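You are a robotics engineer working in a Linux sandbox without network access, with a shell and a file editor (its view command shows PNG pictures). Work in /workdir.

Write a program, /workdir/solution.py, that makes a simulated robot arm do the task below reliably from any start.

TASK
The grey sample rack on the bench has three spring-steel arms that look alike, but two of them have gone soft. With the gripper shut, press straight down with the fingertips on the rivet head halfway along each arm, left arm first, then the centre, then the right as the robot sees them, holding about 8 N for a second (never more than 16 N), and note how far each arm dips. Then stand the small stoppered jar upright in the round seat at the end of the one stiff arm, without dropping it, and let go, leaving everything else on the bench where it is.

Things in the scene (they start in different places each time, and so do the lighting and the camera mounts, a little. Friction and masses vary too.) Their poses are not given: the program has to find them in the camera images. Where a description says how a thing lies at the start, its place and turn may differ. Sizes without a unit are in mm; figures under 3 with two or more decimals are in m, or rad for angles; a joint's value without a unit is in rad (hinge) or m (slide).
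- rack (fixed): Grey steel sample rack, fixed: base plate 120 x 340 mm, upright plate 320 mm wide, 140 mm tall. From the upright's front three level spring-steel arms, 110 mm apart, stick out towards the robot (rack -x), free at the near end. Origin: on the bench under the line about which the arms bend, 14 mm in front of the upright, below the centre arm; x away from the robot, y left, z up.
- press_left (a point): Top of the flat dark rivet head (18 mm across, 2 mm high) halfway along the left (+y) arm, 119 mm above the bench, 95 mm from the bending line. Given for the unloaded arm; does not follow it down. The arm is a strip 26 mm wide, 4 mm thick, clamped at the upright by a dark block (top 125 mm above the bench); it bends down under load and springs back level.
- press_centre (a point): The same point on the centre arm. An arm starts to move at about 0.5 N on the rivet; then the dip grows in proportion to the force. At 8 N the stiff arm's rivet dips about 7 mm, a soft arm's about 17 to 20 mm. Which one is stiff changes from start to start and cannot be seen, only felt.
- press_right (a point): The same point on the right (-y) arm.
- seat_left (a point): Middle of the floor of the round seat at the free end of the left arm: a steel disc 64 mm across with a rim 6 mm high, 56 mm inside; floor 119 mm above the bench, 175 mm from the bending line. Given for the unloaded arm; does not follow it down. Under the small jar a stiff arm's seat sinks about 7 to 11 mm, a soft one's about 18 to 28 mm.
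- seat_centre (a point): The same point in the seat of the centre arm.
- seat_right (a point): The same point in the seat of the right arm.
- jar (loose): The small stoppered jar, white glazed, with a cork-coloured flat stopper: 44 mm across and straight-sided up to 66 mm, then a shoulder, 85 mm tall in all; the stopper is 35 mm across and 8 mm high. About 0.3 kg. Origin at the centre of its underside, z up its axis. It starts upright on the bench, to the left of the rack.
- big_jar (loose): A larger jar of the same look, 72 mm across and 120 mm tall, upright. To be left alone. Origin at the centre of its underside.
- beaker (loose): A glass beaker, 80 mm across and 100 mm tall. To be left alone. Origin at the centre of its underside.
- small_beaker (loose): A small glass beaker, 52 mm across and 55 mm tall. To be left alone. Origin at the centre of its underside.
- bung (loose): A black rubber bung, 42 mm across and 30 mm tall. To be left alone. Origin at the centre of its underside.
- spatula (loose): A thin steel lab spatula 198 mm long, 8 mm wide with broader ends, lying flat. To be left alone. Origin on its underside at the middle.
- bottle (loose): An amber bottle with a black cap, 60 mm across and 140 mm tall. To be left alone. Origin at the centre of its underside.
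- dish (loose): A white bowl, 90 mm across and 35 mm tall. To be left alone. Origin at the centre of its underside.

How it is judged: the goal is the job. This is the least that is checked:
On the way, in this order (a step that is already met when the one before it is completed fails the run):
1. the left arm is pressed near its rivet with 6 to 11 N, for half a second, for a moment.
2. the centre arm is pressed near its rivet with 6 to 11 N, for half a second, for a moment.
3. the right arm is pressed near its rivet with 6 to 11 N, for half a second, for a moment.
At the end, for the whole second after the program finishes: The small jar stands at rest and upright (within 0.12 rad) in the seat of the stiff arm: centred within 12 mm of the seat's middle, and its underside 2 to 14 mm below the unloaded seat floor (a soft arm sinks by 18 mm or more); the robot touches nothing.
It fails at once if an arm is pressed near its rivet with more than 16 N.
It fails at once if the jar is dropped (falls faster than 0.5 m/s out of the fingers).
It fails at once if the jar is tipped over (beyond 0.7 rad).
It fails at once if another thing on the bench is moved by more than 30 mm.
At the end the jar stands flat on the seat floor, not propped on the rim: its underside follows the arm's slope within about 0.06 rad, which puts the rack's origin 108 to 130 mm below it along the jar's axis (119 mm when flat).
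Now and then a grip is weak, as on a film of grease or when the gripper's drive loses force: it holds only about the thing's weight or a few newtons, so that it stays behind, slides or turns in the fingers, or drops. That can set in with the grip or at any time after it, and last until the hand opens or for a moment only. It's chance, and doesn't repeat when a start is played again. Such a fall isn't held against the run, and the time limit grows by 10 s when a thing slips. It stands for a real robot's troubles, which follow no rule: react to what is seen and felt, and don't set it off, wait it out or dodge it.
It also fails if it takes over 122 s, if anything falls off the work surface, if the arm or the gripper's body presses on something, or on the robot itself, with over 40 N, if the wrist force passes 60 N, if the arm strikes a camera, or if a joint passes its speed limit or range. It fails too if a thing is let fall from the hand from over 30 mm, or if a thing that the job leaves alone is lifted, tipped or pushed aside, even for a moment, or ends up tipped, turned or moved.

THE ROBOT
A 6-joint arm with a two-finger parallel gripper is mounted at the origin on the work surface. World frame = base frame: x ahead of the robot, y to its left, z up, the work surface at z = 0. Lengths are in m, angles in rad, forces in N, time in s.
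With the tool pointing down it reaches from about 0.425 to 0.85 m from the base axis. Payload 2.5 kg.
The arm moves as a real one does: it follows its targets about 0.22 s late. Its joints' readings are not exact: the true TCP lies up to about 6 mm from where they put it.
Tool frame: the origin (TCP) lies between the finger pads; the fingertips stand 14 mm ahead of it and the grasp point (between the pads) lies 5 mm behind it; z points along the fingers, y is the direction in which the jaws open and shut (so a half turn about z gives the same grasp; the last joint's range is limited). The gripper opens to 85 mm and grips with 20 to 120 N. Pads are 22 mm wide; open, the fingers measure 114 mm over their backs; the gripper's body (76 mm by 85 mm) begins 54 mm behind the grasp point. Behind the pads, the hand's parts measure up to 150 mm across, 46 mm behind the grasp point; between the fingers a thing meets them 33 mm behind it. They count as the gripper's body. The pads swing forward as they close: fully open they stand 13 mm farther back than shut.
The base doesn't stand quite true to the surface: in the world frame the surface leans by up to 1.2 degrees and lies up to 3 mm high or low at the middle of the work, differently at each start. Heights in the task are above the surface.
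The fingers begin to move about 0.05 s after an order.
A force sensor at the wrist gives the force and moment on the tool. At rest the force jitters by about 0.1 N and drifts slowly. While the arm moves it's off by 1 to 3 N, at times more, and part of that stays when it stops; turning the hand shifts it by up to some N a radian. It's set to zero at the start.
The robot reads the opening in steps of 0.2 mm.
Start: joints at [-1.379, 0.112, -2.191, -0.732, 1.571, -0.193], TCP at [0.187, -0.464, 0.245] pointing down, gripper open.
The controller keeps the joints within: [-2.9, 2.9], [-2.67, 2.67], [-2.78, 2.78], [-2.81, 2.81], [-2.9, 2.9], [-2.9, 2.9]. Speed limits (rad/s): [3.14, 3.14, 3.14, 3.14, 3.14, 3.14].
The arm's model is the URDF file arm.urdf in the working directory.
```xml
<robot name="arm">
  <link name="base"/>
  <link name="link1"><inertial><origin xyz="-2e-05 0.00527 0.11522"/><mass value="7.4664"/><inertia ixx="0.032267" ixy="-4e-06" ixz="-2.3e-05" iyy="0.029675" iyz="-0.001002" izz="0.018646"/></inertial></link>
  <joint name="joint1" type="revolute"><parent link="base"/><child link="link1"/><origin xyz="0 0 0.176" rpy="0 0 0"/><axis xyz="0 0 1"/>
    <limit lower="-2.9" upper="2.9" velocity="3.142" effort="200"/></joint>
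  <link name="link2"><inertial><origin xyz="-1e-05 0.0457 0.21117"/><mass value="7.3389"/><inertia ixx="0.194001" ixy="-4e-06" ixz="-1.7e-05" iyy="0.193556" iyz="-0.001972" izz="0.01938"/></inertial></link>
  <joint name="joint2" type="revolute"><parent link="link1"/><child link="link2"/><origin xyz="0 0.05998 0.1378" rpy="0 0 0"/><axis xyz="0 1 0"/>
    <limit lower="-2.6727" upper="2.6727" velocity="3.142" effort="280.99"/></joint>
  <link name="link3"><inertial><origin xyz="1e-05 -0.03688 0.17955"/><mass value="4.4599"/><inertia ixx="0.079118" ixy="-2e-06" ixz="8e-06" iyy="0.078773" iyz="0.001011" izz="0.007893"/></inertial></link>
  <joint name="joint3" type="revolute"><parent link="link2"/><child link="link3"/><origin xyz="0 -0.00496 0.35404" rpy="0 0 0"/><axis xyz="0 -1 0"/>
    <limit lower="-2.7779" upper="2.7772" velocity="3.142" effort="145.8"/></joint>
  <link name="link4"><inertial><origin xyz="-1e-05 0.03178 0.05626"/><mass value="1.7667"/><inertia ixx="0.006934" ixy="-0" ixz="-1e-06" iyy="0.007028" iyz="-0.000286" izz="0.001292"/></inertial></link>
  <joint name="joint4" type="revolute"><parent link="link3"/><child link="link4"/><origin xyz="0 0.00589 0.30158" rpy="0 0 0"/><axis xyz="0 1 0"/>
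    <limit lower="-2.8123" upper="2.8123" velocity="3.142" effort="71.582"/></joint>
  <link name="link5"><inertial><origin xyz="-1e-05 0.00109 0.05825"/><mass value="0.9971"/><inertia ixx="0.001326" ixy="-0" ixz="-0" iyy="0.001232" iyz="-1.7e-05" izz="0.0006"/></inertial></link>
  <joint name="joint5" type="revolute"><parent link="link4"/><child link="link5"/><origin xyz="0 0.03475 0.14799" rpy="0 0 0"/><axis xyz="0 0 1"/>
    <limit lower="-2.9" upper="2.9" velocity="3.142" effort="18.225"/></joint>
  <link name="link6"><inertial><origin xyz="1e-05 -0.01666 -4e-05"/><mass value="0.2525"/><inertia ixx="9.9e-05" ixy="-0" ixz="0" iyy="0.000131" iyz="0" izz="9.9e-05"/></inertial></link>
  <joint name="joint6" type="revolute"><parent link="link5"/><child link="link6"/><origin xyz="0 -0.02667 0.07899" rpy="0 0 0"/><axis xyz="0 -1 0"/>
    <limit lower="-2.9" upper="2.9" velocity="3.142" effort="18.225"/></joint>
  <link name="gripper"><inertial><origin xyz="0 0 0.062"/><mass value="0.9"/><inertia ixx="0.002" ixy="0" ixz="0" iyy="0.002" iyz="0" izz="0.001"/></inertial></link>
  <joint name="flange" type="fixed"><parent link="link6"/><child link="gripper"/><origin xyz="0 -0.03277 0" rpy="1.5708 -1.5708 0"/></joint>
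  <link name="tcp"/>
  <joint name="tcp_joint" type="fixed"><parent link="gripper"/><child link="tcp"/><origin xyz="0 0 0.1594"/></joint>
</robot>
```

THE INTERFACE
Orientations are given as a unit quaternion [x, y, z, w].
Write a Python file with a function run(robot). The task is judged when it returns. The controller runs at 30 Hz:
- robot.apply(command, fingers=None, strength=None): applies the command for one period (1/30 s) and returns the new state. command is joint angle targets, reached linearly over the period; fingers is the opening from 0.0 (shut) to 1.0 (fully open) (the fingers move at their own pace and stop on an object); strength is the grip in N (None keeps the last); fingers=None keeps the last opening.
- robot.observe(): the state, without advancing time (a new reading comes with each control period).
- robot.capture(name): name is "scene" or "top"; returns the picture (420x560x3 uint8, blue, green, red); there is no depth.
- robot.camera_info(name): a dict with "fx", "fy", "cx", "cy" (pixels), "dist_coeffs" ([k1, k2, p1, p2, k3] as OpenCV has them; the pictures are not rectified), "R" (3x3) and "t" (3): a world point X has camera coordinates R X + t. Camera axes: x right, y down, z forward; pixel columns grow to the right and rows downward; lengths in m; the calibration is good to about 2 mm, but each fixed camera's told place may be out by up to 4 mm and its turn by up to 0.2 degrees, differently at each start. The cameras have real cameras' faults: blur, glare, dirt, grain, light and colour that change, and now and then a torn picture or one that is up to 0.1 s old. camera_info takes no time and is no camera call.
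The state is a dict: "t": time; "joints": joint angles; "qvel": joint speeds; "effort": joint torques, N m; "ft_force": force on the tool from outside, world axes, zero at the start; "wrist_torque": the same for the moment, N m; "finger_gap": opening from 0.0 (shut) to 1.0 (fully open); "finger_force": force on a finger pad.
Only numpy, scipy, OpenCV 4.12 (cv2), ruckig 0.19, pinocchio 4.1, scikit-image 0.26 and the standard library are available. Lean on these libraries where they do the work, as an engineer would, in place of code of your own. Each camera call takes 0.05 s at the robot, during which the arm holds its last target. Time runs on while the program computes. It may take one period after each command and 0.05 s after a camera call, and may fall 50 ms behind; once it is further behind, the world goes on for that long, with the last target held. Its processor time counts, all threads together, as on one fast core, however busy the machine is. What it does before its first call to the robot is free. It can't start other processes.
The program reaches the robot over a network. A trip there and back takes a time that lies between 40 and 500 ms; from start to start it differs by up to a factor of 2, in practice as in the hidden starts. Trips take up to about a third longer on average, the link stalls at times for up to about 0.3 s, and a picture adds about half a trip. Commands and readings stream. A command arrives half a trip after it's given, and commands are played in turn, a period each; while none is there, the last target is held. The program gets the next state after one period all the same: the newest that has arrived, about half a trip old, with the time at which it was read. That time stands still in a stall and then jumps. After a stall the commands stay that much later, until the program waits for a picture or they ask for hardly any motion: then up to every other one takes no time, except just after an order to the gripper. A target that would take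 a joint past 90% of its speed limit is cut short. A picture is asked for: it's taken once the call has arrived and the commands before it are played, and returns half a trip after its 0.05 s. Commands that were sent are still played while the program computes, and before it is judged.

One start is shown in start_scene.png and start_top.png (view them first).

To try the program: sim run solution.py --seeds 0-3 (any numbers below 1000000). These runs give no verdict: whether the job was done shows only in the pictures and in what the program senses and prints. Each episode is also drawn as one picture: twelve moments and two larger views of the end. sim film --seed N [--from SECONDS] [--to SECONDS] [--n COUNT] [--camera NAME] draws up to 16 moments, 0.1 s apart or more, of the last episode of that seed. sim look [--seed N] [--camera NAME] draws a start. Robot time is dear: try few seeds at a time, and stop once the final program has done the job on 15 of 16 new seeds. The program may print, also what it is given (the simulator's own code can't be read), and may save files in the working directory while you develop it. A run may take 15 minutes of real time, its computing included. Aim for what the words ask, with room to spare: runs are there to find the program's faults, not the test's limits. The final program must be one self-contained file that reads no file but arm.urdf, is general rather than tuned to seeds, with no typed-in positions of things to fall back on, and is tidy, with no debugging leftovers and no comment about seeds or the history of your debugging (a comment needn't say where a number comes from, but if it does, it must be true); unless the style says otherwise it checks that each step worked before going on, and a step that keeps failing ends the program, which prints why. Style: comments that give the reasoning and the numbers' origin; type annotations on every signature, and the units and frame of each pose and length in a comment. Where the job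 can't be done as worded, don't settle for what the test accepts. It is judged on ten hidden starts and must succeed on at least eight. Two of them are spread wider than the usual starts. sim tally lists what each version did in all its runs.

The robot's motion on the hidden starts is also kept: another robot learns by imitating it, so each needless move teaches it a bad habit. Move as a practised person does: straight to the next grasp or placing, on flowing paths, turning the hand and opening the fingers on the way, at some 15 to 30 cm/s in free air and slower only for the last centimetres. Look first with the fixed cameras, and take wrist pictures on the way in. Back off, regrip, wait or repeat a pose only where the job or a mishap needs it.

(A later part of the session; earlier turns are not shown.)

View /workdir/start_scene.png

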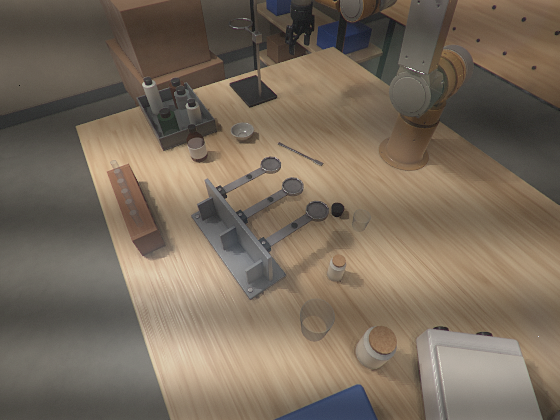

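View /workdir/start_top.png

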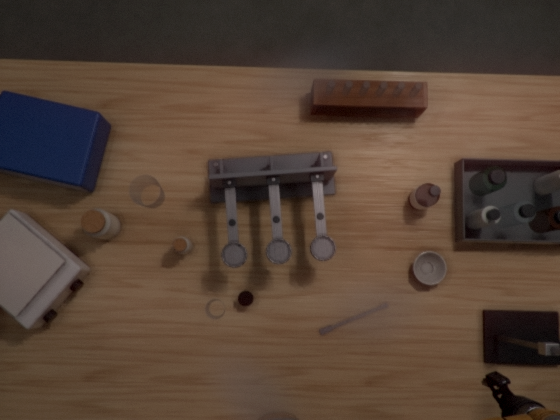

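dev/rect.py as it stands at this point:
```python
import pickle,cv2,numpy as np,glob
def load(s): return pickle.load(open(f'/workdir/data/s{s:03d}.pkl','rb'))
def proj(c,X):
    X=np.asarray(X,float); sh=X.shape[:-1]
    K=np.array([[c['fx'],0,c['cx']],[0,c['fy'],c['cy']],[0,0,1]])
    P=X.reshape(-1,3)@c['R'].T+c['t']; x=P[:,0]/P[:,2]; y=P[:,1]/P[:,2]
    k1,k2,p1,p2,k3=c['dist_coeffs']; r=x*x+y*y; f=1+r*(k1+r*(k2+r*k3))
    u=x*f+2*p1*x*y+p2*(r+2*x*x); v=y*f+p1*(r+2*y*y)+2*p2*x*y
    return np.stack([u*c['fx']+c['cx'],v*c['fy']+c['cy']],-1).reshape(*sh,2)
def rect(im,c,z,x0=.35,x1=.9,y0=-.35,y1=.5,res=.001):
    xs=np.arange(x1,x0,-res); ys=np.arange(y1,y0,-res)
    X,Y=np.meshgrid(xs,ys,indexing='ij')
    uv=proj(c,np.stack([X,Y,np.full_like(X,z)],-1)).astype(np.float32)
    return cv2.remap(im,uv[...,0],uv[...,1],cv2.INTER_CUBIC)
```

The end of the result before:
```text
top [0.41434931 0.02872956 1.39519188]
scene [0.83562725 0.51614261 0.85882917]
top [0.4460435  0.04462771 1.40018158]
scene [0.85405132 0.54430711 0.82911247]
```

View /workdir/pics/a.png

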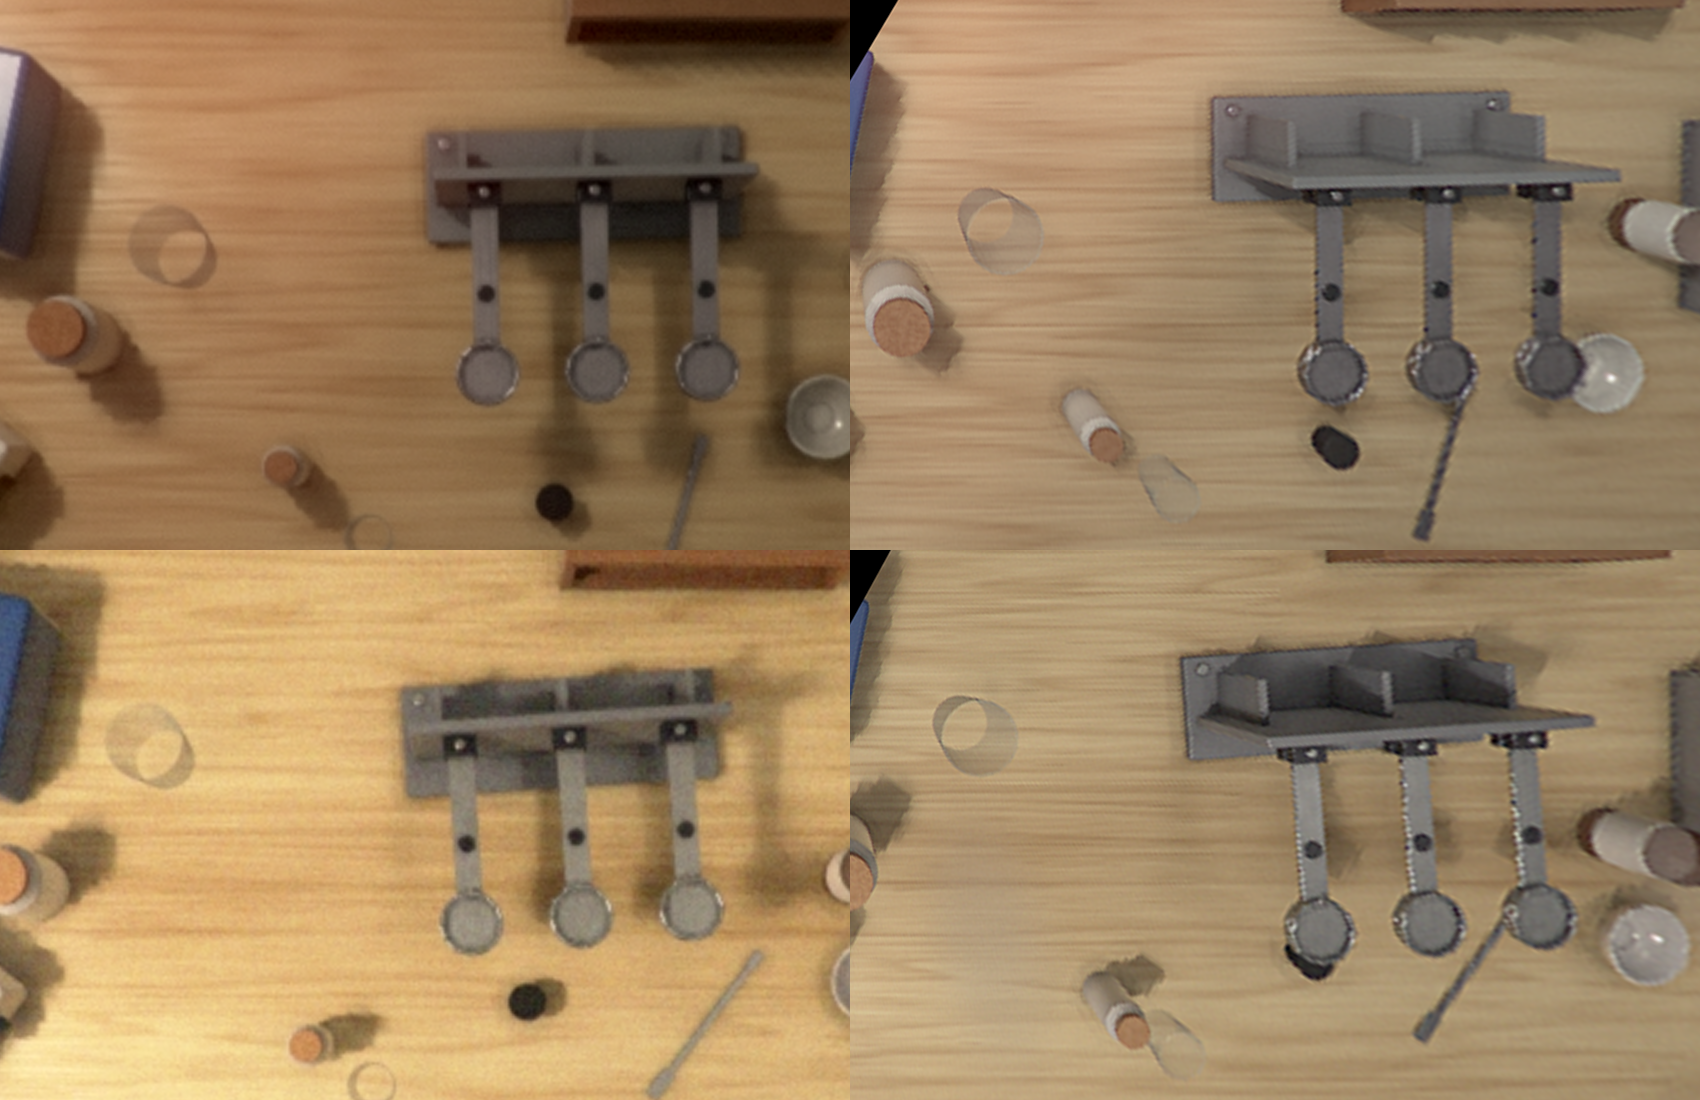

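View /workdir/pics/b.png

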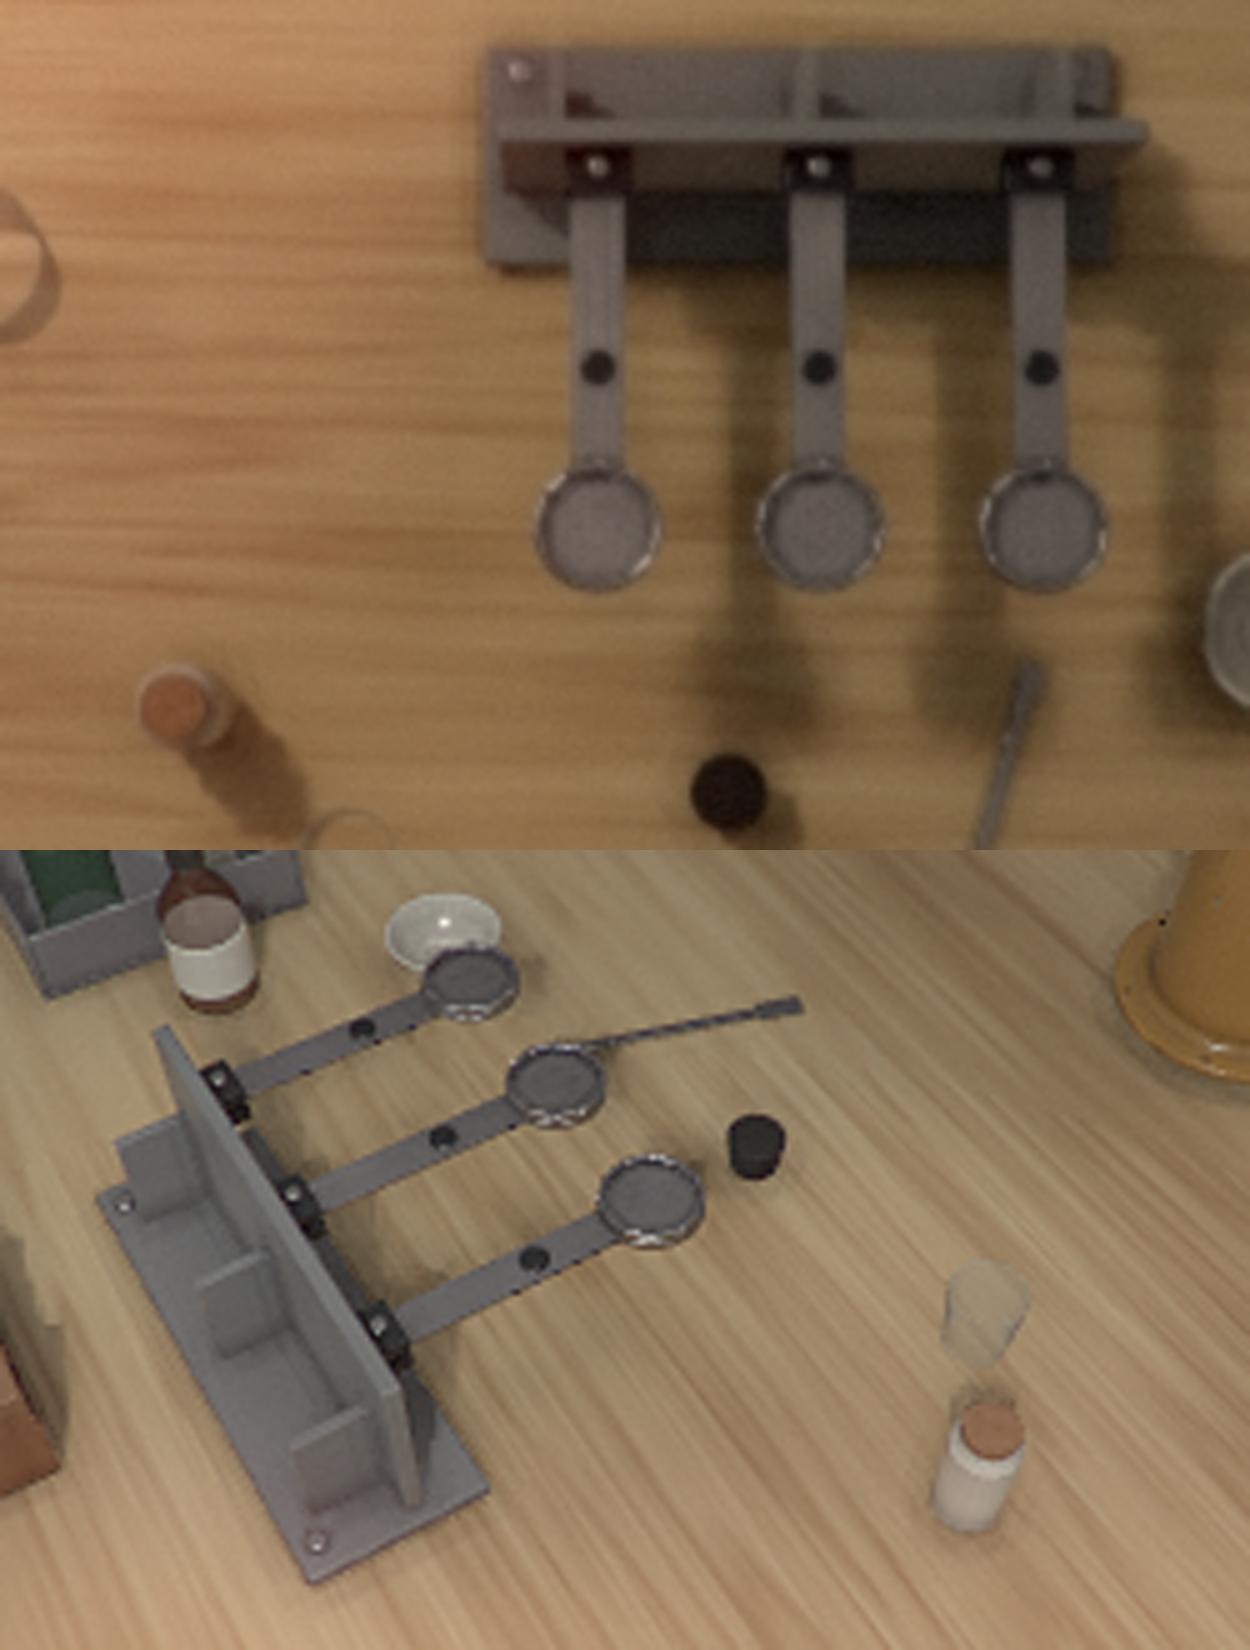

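```bash
cd /workdir; cat > dev/j0.py <<'E'
import sys; sys.path.insert(0,'/workdir/dev')
from rect import *
def chroma(im):
    l=np.log(im.astype(np.float32)+8); return l[...,2]-l[...,1], l[...,1]-l[...,0]
rows=[];P={}
for s in range(20):
    d=load(s); sc=[]
    for n in('top','scene'):
        r=rect(d[n][0],d['info'][n],.085,res=.002); a,b=chroma(r)
        g=np.hypot(*np.mgrid[-14:15,-14:15])*2
        k=(g<15)/(g<15).sum()-((g>19)&(g<25))/((g>19)&(g<25)).sum()
        sc.append(cv2.dilate(cv2.filter2D(a,-1,k),np.ones((7,7))) if n=='scene' else cv2.filter2D(a,-1,k))
    S=np.minimum(*sc); S[:,220:]=0;S[:,:40]=0;S[:90]=0
    i,j=np.unravel_index(S.argmax(),S.shape); p=np.array([.9-i*.002,.5-j*.002,.05]);P[s]=p; print(s,p.round(3),S.max())
    t=[]
    for n in('top','scene'):
        u,v=proj(d['info'][n],p).round().astype(int); t.append(cv2.resize(d[n][0][v-22:v+22,u-22:u+22],None,fx=5,fy=5,interpolation=cv2.INTER_NEAREST))
    rows.append(np.hstack(t))
cv2.imwrite('/workdir/pics/a.png',np.vstack([np.hstack(rows[i*4:i*4+4]) for i in range(5)]))
E
python dev/j0.py; python - <<'E'
import pinocchio as pin,numpy as np
m=pin.buildModelFromUrdf('/workdir/arm.urdf');d=m.createData();f=m.getFrameId('tcp')
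q=np.array([-1.379, 0.112, -2.191, -0.732, 1.571, -0.193]);pin.framesForwardKinematics(m,d,q);print(d.oMf[f])
R0=d.oMf[f].rotation.copy()
for p in([.3,-.28,.22],[.42,0,.06],[.38,0,.06],[.6,0,.13],[.7,0,.13],[.45,.2,.06]):
    qq=q.copy()
    for i in range(100):
        pin.framesForwardKinematics(m,d,qq);T=d.oMf[f]
        e=np.r_[p-T.translation,pin.log3(R0@T.rotation.T)]
        qq+=.5*np.linalg.solve(pin.computeFrameJacobian(m,d,qq,f,pin.LOCAL_WORLD_ALIGNED),e)
    print(p,qq.round(2),[d.oMi[k].translation.round(2) for k in(3,4,5)])
E
```

View /workdir/pics/a.png

```text
0 [0.414 0.262 0.05 ] 0.14571221
1 [0.538 0.366 0.05 ] 0.14487758
2 [0.58  0.258 0.05 ] 0.1590907
3 [0.434 0.224 0.05 ] 0.13951
4 [0.6   0.198 0.05 ] 0.12540545
5 [0.504 0.24  0.05 ] 0.1154184
6 [0.5   0.372 0.05 ] 0.08482037
7 [0.58 0.3  0.05] 0.114247635
8 [0.406 0.324 0.05 ] 0.13083382
9 [0.404 0.198 0.05 ] 0.16261771
10 [0.464 0.208 0.05 ] 0.10951419
11 [0.478 0.194 0.05 ] 0.08957238
12 [0.59  0.358 0.05 ] 0.16321927
13 [0.55  0.276 0.05 ] 0.108117566
14 [0.434 0.218 0.05 ] 0.15556715
15 [0.418 0.42  0.05 ] 0.12861608
16 [0.494 0.196 0.05 ] 0.07899955
17 [0.366 0.248 0.05 ] 0.12150277
18 [0.458 0.272 0.05 ] 0.12758243
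19 [0.52  0.212 0.05 ] 0.13143831
  R =
    0.375367    -0.926876  0.000164518
   -0.926876    -0.375367  0.000240142
-0.000160827  -0.00024263           -1
  p =  0.187506 -0.463548  0.245126

[0.3, -0.28, 0.22] [-0.99 -0.07 -2.5  -0.86  1.57  0.2 ] [array([0.03, 0.05, 0.67]), array([ 0.15, -0.11,  0.44]), array([ 0.26, -0.21,  0.44])]
[0.42, 0, 0.06] [-0.23  0.74 -2.59 -1.76  1.57  0.96] [array([ 0.25, -0.  ,  0.57]), array([0.19, 0.02, 0.28]), array([0.34, 0.02, 0.28])]
[0.38, 0, 0.06] [ -0.25  13.38  -2.72 -14.53   1.57   0.93] [array([ 0.26, -0.01,  0.56]), array([0.15, 0.02, 0.28]), array([0.3 , 0.02, 0.28])]
[0.6, 0, 0.13] [-0.16  0.61 -1.96 -1.01  1.57  1.03] [array([0.21, 0.02, 0.6 ]), array([0.37, 0.  , 0.35]), array([0.52, 0.01, 0.35])]
[0.7, 0, 0.13] [-0.14  0.8  -1.56 -0.78  1.57  1.05] [array([0.26, 0.02, 0.56]), array([ 0.47, -0.  ,  0.35]), array([0.62, 0.01, 0.35])]
[0.45, 0.2, 0.06] [  0.22 -16.16  -3.94  13.79   1.57   1.41] [array([ 0.14,  0.09, -0.  ]), array([0.24, 0.12, 0.28]), array([0.37, 0.18, 0.28])]
```

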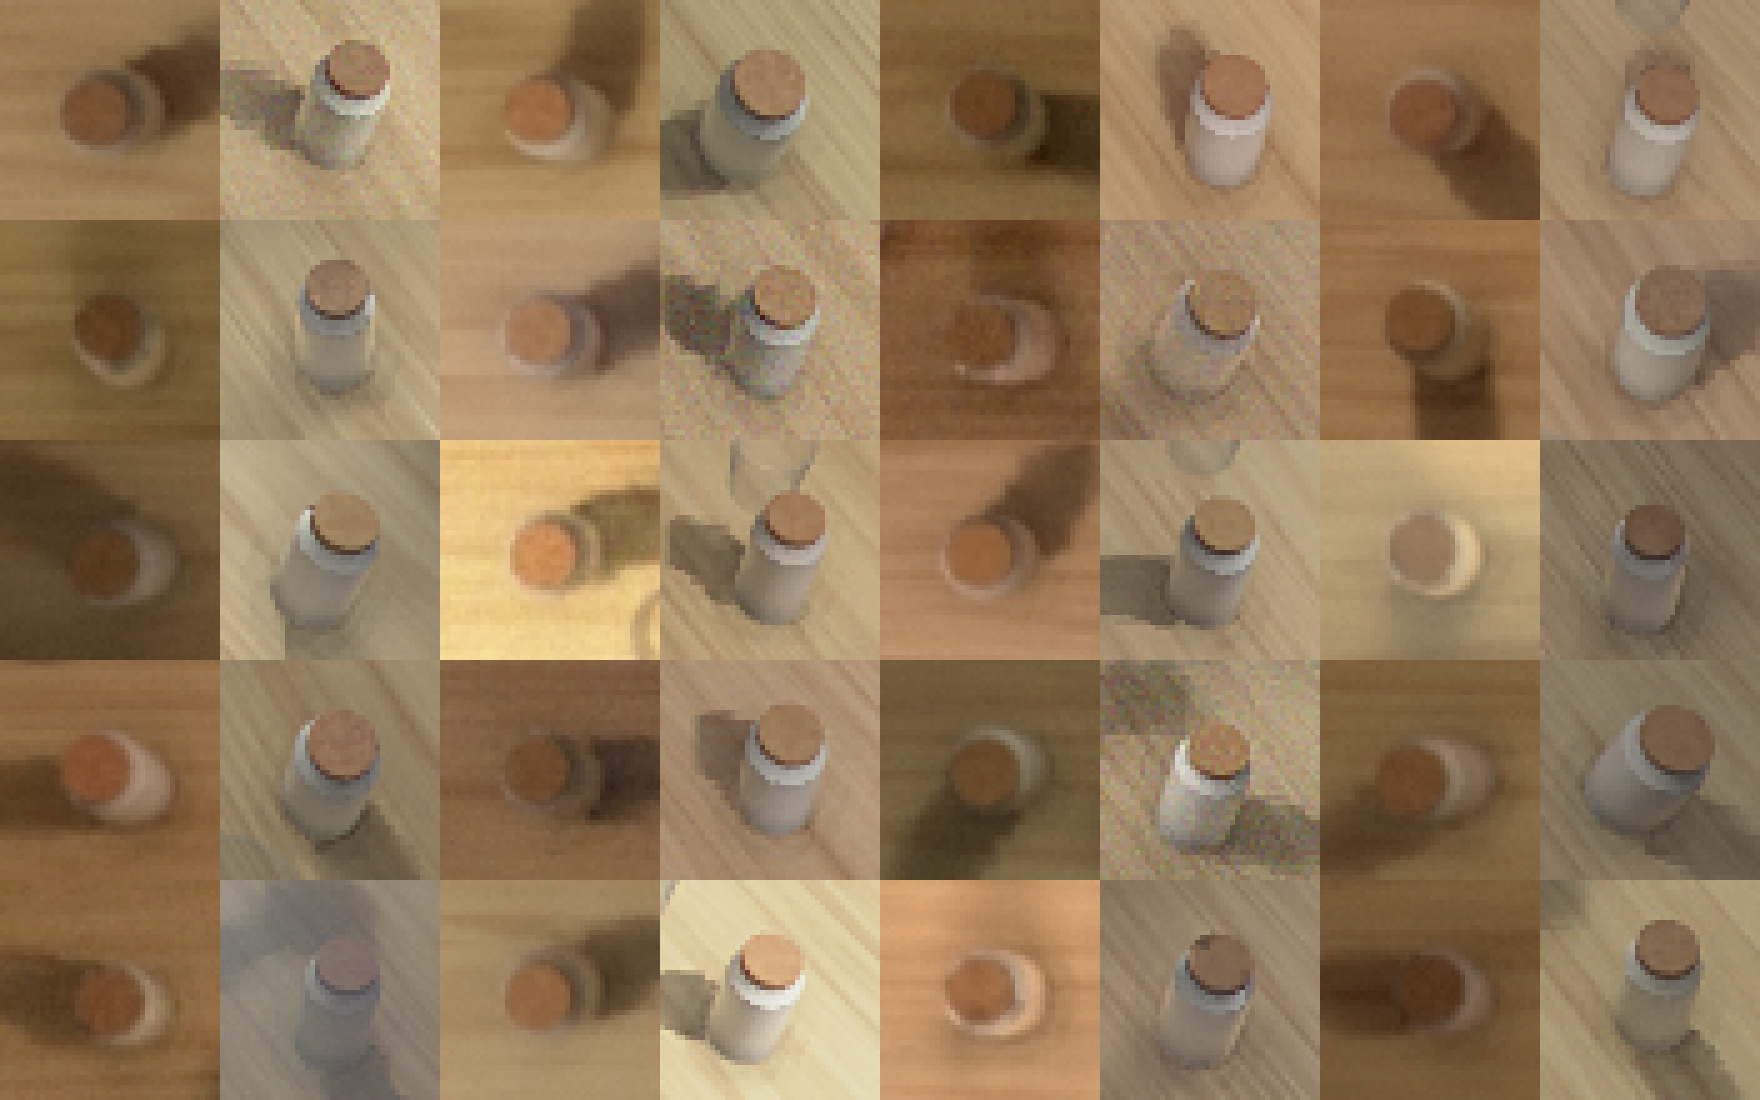

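```bash
cd /workdir; cat > dev/vis.py <<'E'
import cv2, numpy as np
from scipy.spatial.transform import Rotation
cv2.setNumThreads(1)
Array=np.ndarray
UP=np.array([0,0,1.])
ARM_Y=(.11,0,-.11); RIVET_X=-.095; SEAT_X=-.175; ARM_Z=.119
def rot_z(a): return Rotation.from_rotvec([0,0,a]).as_matrix()
class Camera:
    def __init__(s,info):
        s.R=np.asarray(info['R'],float); s.t=np.asarray(info['t'],float); s.f=np.array([info['fx'],info['fy']]); s.c=np.array([info['cx'],info['cy']]); s.d=np.asarray(info['dist_coeffs'],float)
        s.place=-s.R.T@s.t
    def project(s,X):
        P=X@s.R.T+s.t; x=P[...,0]/P[...,2]; y=P[...,1]/P[...,2]
        k1,k2,p1,p2,k3=s.d; r=x*x+y*y; f=1+r*(k1+r*(k2+r*k3))
        return np.stack([x*f+2*p1*x*y+p2*(r+2*x*x),y*f+p1*(r+2*y*y)+2*p2*x*y],-1)*s.f+s.c
    def on_plane(s,uv,z):
        K=np.array([[s.f[0],0,s.c[0]],[0,s.f[1],s.c[1]],[0,0,1]])
        r=s.R.T@np.r_[cv2.undistortPoints(np.reshape(uv,(1,1,2)).astype(float),K,s.d).ravel(),1]
        return s.place+r*(z-s.place[2])/r[2]
CELL=.003
GX=np.arange(.15,.95,CELL); GY=np.arange(-.5,.7,CELL)
class View:
    def __init__(s,cam,im):
        s.cam=cam; s.im=im
        l=np.log(im.astype(np.float32)+10); b,g,r=cv2.split(l)
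        s.tones=cv2.merge([cv2.GaussianBlur((b+2*g+r)/4,(0,0),.6),cv2.GaussianBlur(3*(r-g),(0,0),.9),cv2.GaussianBlur(2*(g-b),(0,0),.9)])
        s.gx=cv2.Scharr(s.tones,-1,1,0,scale=1/32); s.gy=cv2.Scharr(s.tones,-1,0,1,scale=1/32)
    def plan(s,z):
        X,Y=np.meshgrid(GX,GY,indexing='ij')
        uv=s.cam.project(np.stack([X,Y,np.full_like(X,z)],-1)).astype(np.float32)
        return cv2.remap(s.tones,uv,None,cv2.INTER_LINEAR,borderMode=cv2.BORDER_REPLICATE)
    def match(s,curves,reach,step=.5):
        """curves: (n,m,3)"""
        uv=s.cam.project(curves); mid=(uv[:,1:]+uv[:,:-1])/2; tg=np.diff(uv,axis=1)
        ln=np.linalg.norm(tg,axis=-1,keepdims=True); nm=(tg[...,::-1]*[1,-1]/ln).astype(np.float32)
        w=ln.sum((1,2)); w=w/w.sum()
        def scores(sh):
            m=(mid.reshape(1,-1,2)+sh[:,None]).astype(np.float32)
            shape=(len(sh),*mid.shape[:2],3)
            g=(cv2.remap(s.gx,m,None,cv2.INTER_CUBIC).reshape(shape)*nm[...,:1]+cv2.remap(s.gy,m,None,cv2.INTER_CUBIC).reshape(shape)*nm[...,1:]).mean(2)
            e=np.sqrt((g*g).sum(-1))
            return (e/(e+.08))@w
        best=np.zeros(2)
        for r,st in((reach,1.),(.75,.25),(.15,.075)):
            a=np.arange(-r,r+1e-6,st); sh=best+np.stack(np.meshgrid(a,a),-1).reshape(-1,2); sc=scores(sh); best=sh[sc.argmax()]
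            if st==1: base=np.median(sc)
        return best,sc.max(),base
def arc(c,r,a0,a1,n):
    a=a0+(a1-a0)*(np.arange(n)[:,None]+np.linspace(0,1,4))/n
    return c+r*np.stack([np.cos(a),np.sin(a),0*a],-1)
def line(p,q,n):
    return p+(q-p)*((np.arange(n)[:,None]+np.linspace(0,1,4))/n)[...,None]
def bearing(cam,p): d=cam.place-p; return np.arctan2(d[1],d[0])
def jar_outline(cam,p):
    a=bearing(cam,p); side=.022*np.array([-np.sin(a),np.cos(a),0]); h=np.pi/2
    c=[arc(p+.085*UP,.0175,0,2*np.pi,10)]
    d=cam.place-p
    if np.hypot(*d[:2])>.4*d[2]:
        c+=[arc(p+.077*UP,.0175,a-1.1,a+1.1,4),arc(p+.001*UP,.022,a-h,a+h,6)]+[line(p+k*side+.003*UP,p+k*side+.066*UP,4) for k in(1,-1)]
    return np.concatenate(c)
def arm_outline(cam,o,yaw,i):
    R=rot_z(yaw); P=lambda x,y,z:o+R@[x,ARM_Y[i]+y,z]
    seat=P(SEAT_X,0,0); a=bearing(cam,seat); h=np.pi/2
    c=[arc(P(RIVET_X,0,.118),.009,0,2*np.pi,6)]*2+[arc(seat+.125*UP,.032,a+h,a+3*h,8),arc(seat+.116*UP,.032,a-h,a+h,8)]
    for y in(.013,-.013):
        near=(cam.place-P(0,y,0))@R[:,1]*y>0; z=.113 if near else .117
        c.append(line(P(-.04,y,z),P(-.135,y,z),3))
    return np.concatenate(c)
def polar(r):
    n=int(r/CELL)+2; x,y=np.mgrid[-n:n+1,-n:n+1]*CELL; return np.hypot(x,y),np.arctan2(y,x)
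def ring_map(plan,r):
    gx=cv2.Scharr(plan,-1,0,1,scale=1/32); gy=cv2.Scharr(plan,-1,1,0,scale=1/32)
    ones=np.ones((1,3),np.float32); S=lambda a:cv2.transform(a,ones)
    e=S(gx*gx+gy*gy)+.04**2; c=S(gx*gx-gy*gy)/e; s_=S(2*gx*gy)/e
    d,a=polar(r); k=np.exp(-.5*((d-r)/(.7*CELL))**2); k/=k.sum()
    return cv2.filter2D(c,-1,k*np.cos(2*a))+cv2.filter2D(s_,-1,k*np.sin(2*a))
def shifted(m,v): return cv2.warpAffine(m,np.array([[1,0,-v[1]/CELL],[0,1,-v[0]/CELL]]),m.shape[::-1])
def grow(m): return cv2.dilate(m,np.ones((3,3),np.uint8))
def find_rack(views):
    plans=[v.plan(.12) for v in views]
    seats=sum(grow(ring_map(p,.031)) for p in plans)/2; rivets=sum(grow(ring_map(p,.009)) for p in plans)/2
    seats=cv2.GaussianBlur(seats,(0,0),1); rivets=cv2.GaussianBlur(rivets,(0,0),1)
    best=(-1,)
    for yaw in np.arange(-.7,.701,.025):
        R=rot_z(yaw); arm=seats+.5*shifted(rivets,R@[RIVET_X-SEAT_X,0,0])
        sc=(arm+shifted(arm,R@[0,.11,0])+shifted(arm,R@[0,-.11,0]))/4.5
        i,j=np.unravel_index(sc.argmax(),sc.shape)
        if sc[i,j]>best[0]: best=(sc[i,j],np.array([GX[i],GY[j],0])-R@[SEAT_X,0,0],yaw,sc)
    return best
def jar_candidates(views):
    d,a=polar(.026); disc=(d<.015)/(d<.015).sum(); ring=(d>.019)&(d<.025)
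    maps=[]
    for v in views:
        p=v.plan(.085); red=p[...,1]+.5*p[...,2]
        inner=cv2.filter2D(red,-1,disc)
        out=[cv2.filter2D(red,-1,k/k.sum()) for k in (ring&(np.cos(a-b)>.7) for b in np.arange(4)*np.pi/2)]
        c=inner-np.max(out,0)
        maps.append(grow(grow(np.clip(c/.3,-1,1)+ring_map(p,.0175))))
    return cv2.GaussianBlur(sum(maps),(0,0),1.5)
E
cat > dev/t1.py <<'E'
import sys,time; sys.path.insert(0,'/workdir/dev')
from vis import *; from rect import load
np.set_printoptions(precision=1,suppress=True,linewidth=200)
D=[];rows=[]
for s in range(20):
    d=load(s); t0=time.time(); cams={n:Camera(d['info'][n]) for n in('top','scene')}; V=[View(cams[n],d[n][0]) for n in cams]
    sc,o,yaw,m=find_rack(V); t1=time.time()
    J=jar_candidates(V); i,j=np.unravel_index(J.argmax(),J.shape); p=np.array([GX[i],GY[j],0]); b=J.max(); J[i-10:i+10,j-10:j+10]=0
    print(s,f'rack {sc:.2f} {o[0]:.3f} {o[1]:.3f} {yaw:.2f} jar {p[0]:.3f} {p[1]:.3f} {b:.2f} next {J.max():.2f}  t {t1-t0:.2f} {time.time()-t1:.2f}')
    R=rot_z(yaw); res=np.zeros((2,2,4,3)); tiles=[]
    for f in range(2):
      for ci,n in enumerate(cams):
        v=View(cams[n],d[n][f]); q=[]; big=cv2.resize(v.im,None,fx=4,fy=4,interpolation=cv2.INTER_CUBIC)
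        for k in range(4):
            ref=o+R@[-.135,ARM_Y[k],.119] if k<3 else p+.085*UP
            C=arm_outline(v.cam,o,yaw,k) if k<3 else jar_outline(v.cam,p)
            sh,e,b=v.match(C,5); q.append(f'{e:.2f}/{b:.2f}')
            res[f,ci,k]=v.cam.on_plane(v.cam.project(ref)+sh,ref[2])-ref
            for u in (v.cam.project(C)+sh).reshape(-1,2): big[int(u[1]*4+2),int(u[0]*4+2)]=(0,255,0)
        if f==0:
            print('   ',n,q,(res[f,ci,:,:2]*1e3).ravel())
            for ref,w in((o+R@[-.135,0,.119],240),(p+.04*UP,80)):
                u=(v.cam.project(ref)*4).astype(int); tiles.append(cv2.getRectSubPix(big,(2*w,400),tuple(map(float,u))))
    D.append(res); rows.append(np.hstack(tiles))
D=np.array(D)*1e3
print('frame diff rms',np.sqrt(((D[:,0]-D[:,1])**2).mean(0))[...,:2].reshape(2,-1))
X=(D[:,:,1]-D[:,:,0]).mean(1)[...,:2]; print('scene-top mean',X.mean(0).ravel(),'sd',X.std(0).ravel(),'jar rel',(X[:,3]-X[:,1]).std(0))
print('mid arm',(D[:,:,:,1]-(D[:,:,:,0]+D[:,:,:,2])/2).std((0,1))[:,:2].ravel())
cv2.imwrite('/workdir/pics/a.png',np.vstack([rows[k] for k in(3,8,11,16)]))
E
python dev/t1.py
```

View /workdir/pics/a.png

```text
0 rack 0.61 0.612 -0.208 -0.10 jar 0.411 0.262 3.17 next 1.41  t 0.14 0.09
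    top ['0.69/0.43', '0.71/0.42', '0.71/0.44', '0.67/0.41'] [7.7 0.5 5.9 0.9 3.4 1.1 4.7 0.5]
    scene ['0.74/0.43', '0.74/0.46', '0.74/0.51', '0.68/0.41'] [-1.6 -4.4 -2.8 -3.  -4.  -1.4 -6.6 -3.1]
1 rack 0.64 0.618 -0.121 0.13 jar 0.540 0.364 3.31 next 1.92  t 0.12 0.08
    top ['0.69/0.42', '0.69/0.42', '0.70/0.42', '0.64/0.41'] [-2.8  4.  -2.6  3.8 -5.5  3.6 -2.1  1.3]
    scene ['0.74/0.34', '0.72/0.42', '0.73/0.42', '0.66/0.35'] [ 4.4 -3.8  2.3 -3.9 -0.2 -3.8  2.3 -4.8]
2 rack 0.60 0.685 -0.093 -0.07 jar 0.576 0.259 3.27 next 1.60  t 0.13 0.08
    top ['0.72/0.48', '0.72/0.50', '0.71/0.48', '0.69/0.46'] [ 4.6 -4.1  1.3 -4.1 -0.6 -3.3  3.1 -2.8]
    scene ['0.73/0.37', '0.72/0.37', '0.74/0.37', '0.72/0.39'] [ 1.6  2.6  0.   5.3 -1.7  8.5 -2.7  3. ]
3 rack 0.71 0.703 -0.091 0.03 jar 0.435 0.229 3.11 next 2.02  t 0.14 0.09
    top ['0.71/0.44', '0.72/0.45', '0.72/0.45', '0.65/0.36'] [ 0.7 -2.7  0.2 -2.  -0.3 -2.3 -2.2 -5.1]
    scene ['0.74/0.36', '0.73/0.36', '0.73/0.39', '0.66/0.36'] [3.1 2.  3.1 2.5 3.1 3.9 2.3 2.1]
4 rack 0.63 0.637 -0.106 0.08 jar 0.597 0.193 3.10 next 1.35  t 0.13 0.10
    top ['0.73/0.47', '0.73/0.45', '0.72/0.45', '0.72/0.45'] [2.4 4.5 2.4 4.3 2.6 4.5 1.3 2.2]
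    scene ['0.73/0.35', '0.71/0.34', '0.71/0.40', '0.59/0.35'] [-2.8 -4.4 -2.2 -6.4 -2.1 -7.4 -4.4 -2.1]
5 rack 0.68 0.622 0.004 -0.05 jar 0.504 0.238 3.19 next 1.30  t 0.14 0.09
    top ['0.70/0.42', '0.70/0.42', '0.70/0.43', '0.61/0.40'] [-0.8  0.4  0.2  1.2 -1.   2.1 -1.7  1.4]
    scene ['0.77/0.42', '0.77/0.43', '0.77/0.45', '0.68/0.43'] [ 0.2 -3.6  1.4 -3.1  2.  -1.8 -2.3 -1.1]
6 rack 0.68 0.607 0.084 -0.07 jar 0.498 0.370 2.77 next 1.35  t 0.12 0.08
    top ['0.74/0.48', '0.76/0.49', '0.76/0.50', '0.65/0.43'] [ 0.4  0.2 -0.4 -0.2 -1.2 -0.2 -0.8 -2.3]
    scene ['0.73/0.40', '0.73/0.41', '0.71/0.39', '0.58/0.37'] [ 3.4 -2.2  2.7 -2.9  3.3 -3.  -0.6 -1.7]
7 rack 0.72 0.697 0.009 -0.07 jar 0.576 0.301 2.84 next 1.33  t 0.12 0.08
    top ['0.74/0.46', '0.75/0.47', '0.74/0.47', '0.68/0.40'] [ 2.9 -1.6  1.7 -2.   4.3 -1.8  2.8 -2.4]
    scene ['0.73/0.35', '0.73/0.37', '0.74/0.38', '0.66/0.34'] [-6.  -1.6 -3.3 -1.1 -1.9  0.7 -1.1 -0.8]
8 rack 0.68 0.628 -0.028 0.08 jar 0.405 0.325 3.47 next 1.53  t 0.12 0.08
    top ['0.75/0.47', '0.76/0.47', '0.75/0.46', '0.68/0.41'] [ 1.   0.2  0.4  0.  -0.4 -0.6 -2.6 -3.5]
    scene ['0.69/0.36', '0.73/0.37', '0.73/0.37', '0.61/0.33'] [ 5.9  2.1  4.9  1.9  4.3  0.9  1.5 -1.9]
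9 rack 0.70 0.706 -0.067 0.08 jar 0.399 0.199 3.51 next 1.31  t 0.12 0.08
    top ['0.70/0.45', '0.72/0.44', '0.71/0.44', '0.67/0.42'] [ 3.7 -1.8  3.3 -0.9  2.3 -1.3  4.7 -0.9]
    scene ['0.76/0.39', '0.77/0.41', '0.76/0.42', '0.67/0.35'] [-1.8  1.3 -2.7  1.4 -3.8  1.5 -2.3  1.6]
10 rack 0.71 0.685 -0.133 0.08 jar 0.465 0.208 3.29 next 1.40  t 0.13 0.08
    top ['0.71/0.46', '0.71/0.45', '0.71/0.44', '0.64/0.39'] [ 1.9 -0.4  1.  -0.2  1.6  0.2 -0.4 -0.2]
    scene ['0.76/0.38', '0.76/0.39', '0.75/0.43', '0.66/0.36'] [ 2.5  1.   2.7  2.4  1.8  3.3 -3.2  1.9]
11 rack 0.71 0.699 -0.070 -0.10 jar 0.480 0.196 3.03 next 1.45  t 0.12 0.08
    top ['0.64/0.35', '0.62/0.34', '0.63/0.33', '0.59/0.31'] [-1.9  0.4 -2.8  0.7 -4.2  0.7 -1.9 -1.9]
    scene ['0.73/0.36', '0.72/0.36', '0.70/0.37', '0.61/0.33'] [4.4 0.6 3.  1.4 2.2 1.4 4.5 1.2]
12 rack 0.73 0.708 -0.037 0.13 jar 0.588 0.358 3.50 next 1.90  t 0.13 0.09
    top ['0.72/0.46', '0.73/0.44', '0.71/0.41', '0.70/0.44'] [ 1.8  1.4 -0.4  0.9 -2.3  0.4 -2.1 -0.3]
    scene ['0.70/0.35', '0.71/0.38', '0.72/0.37', '0.71/0.36'] [ 2.4 -2.6  0.  -4.7 -3.  -7.4  1.5 -0.4]
13 rack 0.67 0.676 -0.041 -0.05 jar 0.546 0.277 2.89 next 0.94  t 0.14 0.09
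    top ['0.72/0.44', '0.74/0.45', '0.74/0.47', '0.61/0.38'] [6.4 0.6 5.2 0.7 4.3 0.7 3.4 0. ]
    scene ['0.76/0.40', '0.75/0.38', '0.76/0.40', '0.67/0.36'] [-3.1 -3.3 -3.4 -2.6 -4.2 -1.3 -4.9 -1.5]
14 rack 0.70 0.676 -0.022 0.08 jar 0.438 0.220 3.38 next 1.20  t 0.15 0.09
    top ['0.72/0.43', '0.72/0.43', '0.72/0.43', '0.68/0.40'] [-3.5  0.5 -1.4  0.4 -0.6  0.2 -4.3 -3.1]
    scene ['0.74/0.45', '0.75/0.48', '0.76/0.43', '0.68/0.42'] [ 1.3  1.3  1.6  1.4  3.   1.8  1.8 -0.7]
15 rack 0.72 0.631 -0.137 0.00 jar 0.414 0.418 3.44 next 1.02  t 0.12 0.08
    top ['0.75/0.45', '0.75/0.44', '0.72/0.43', '0.68/0.39'] [ 1.7 -4.1 -0.7 -3.5 -2.6 -2.9  0.4  1.1]
    scene ['0.70/0.35', '0.68/0.39', '0.71/0.42', '0.64/0.33'] [ 2.  -2.5  0.2 -0.1 -0.2  5.6  1.1 -0.6]
16 rack 0.61 0.601 -0.087 -0.02 jar 0.489 0.199 2.38 next 1.68  t 0.14 0.09
    top ['0.74/0.48', '0.72/0.45', '0.68/0.41', '0.65/0.40'] [-1.5 -3.1 -3.4 -3.3 -4.4 -4.1 -2.4 -4.9]
    scene ['0.63/0.29', '0.64/0.30', '0.64/0.34', '0.49/0.24'] [4.2 3.6 3.2 3.7 1.7 2.9 5.2 1.6]
17 rack 0.65 0.673 -0.121 0.03 jar 0.369 0.244 3.46 next 1.18  t 0.14 0.09
    top ['0.70/0.44', '0.71/0.45', '0.67/0.42', '0.67/0.40'] [-2.7  1.6 -3.9  2.4 -5.6  3.2 -3.4  3.8]
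    scene ['0.75/0.40', '0.75/0.41', '0.75/0.44', '0.66/0.36'] [ 6.1 -2.8  5.5 -1.   4.2  1.5  2.4 -0.2]
18 rack 0.72 0.613 -0.006 -0.02 jar 0.456 0.271 3.23 next 1.13  t 0.15 0.09
    top ['0.72/0.43', '0.72/0.45', '0.70/0.43', '0.69/0.41'] [ 0.7 -2.  -1.  -1.4 -1.2 -0.8  1.3 -1.2]
    scene ['0.70/0.35', '0.71/0.37', '0.71/0.35', '0.61/0.35'] [ 2.1 -3.1  2.5 -1.6 -1.2 -1.   2.8  0.3]
19 rack 0.69 0.675 -0.121 -0.10 jar 0.516 0.208 3.13 next 2.07  t 0.14 0.08
    top ['0.72/0.44', '0.72/0.44', '0.68/0.41', '0.66/0.45'] [ 4.4 -3.3  3.5 -3.1  3.7 -2.7  3.  -0.8]
    scene ['0.73/0.43', '0.73/0.40', '0.75/0.40', '0.64/0.34'] [-2.9 -4.4 -2.6 -3.1 -2.1 -1.  -3.5 -0.9]
frame diff rms [[0.2 0.1 0.4 0.1 0.2 0.1 0.2 0.3]
 [0.5 0.1 0.2 0.1 0.2 0.1 0.1 0.1]]
scene-top mean [-0.1 -0.8  0.3 -0.4  0.4  0.4 -0.3  0.5] sd [5.6 4.2 5.1 4.7 5.2 5.6 5.5 3.5] jar rel [2.  2.6]
mid arm [0.7 0.2 0.6 0.5]
```

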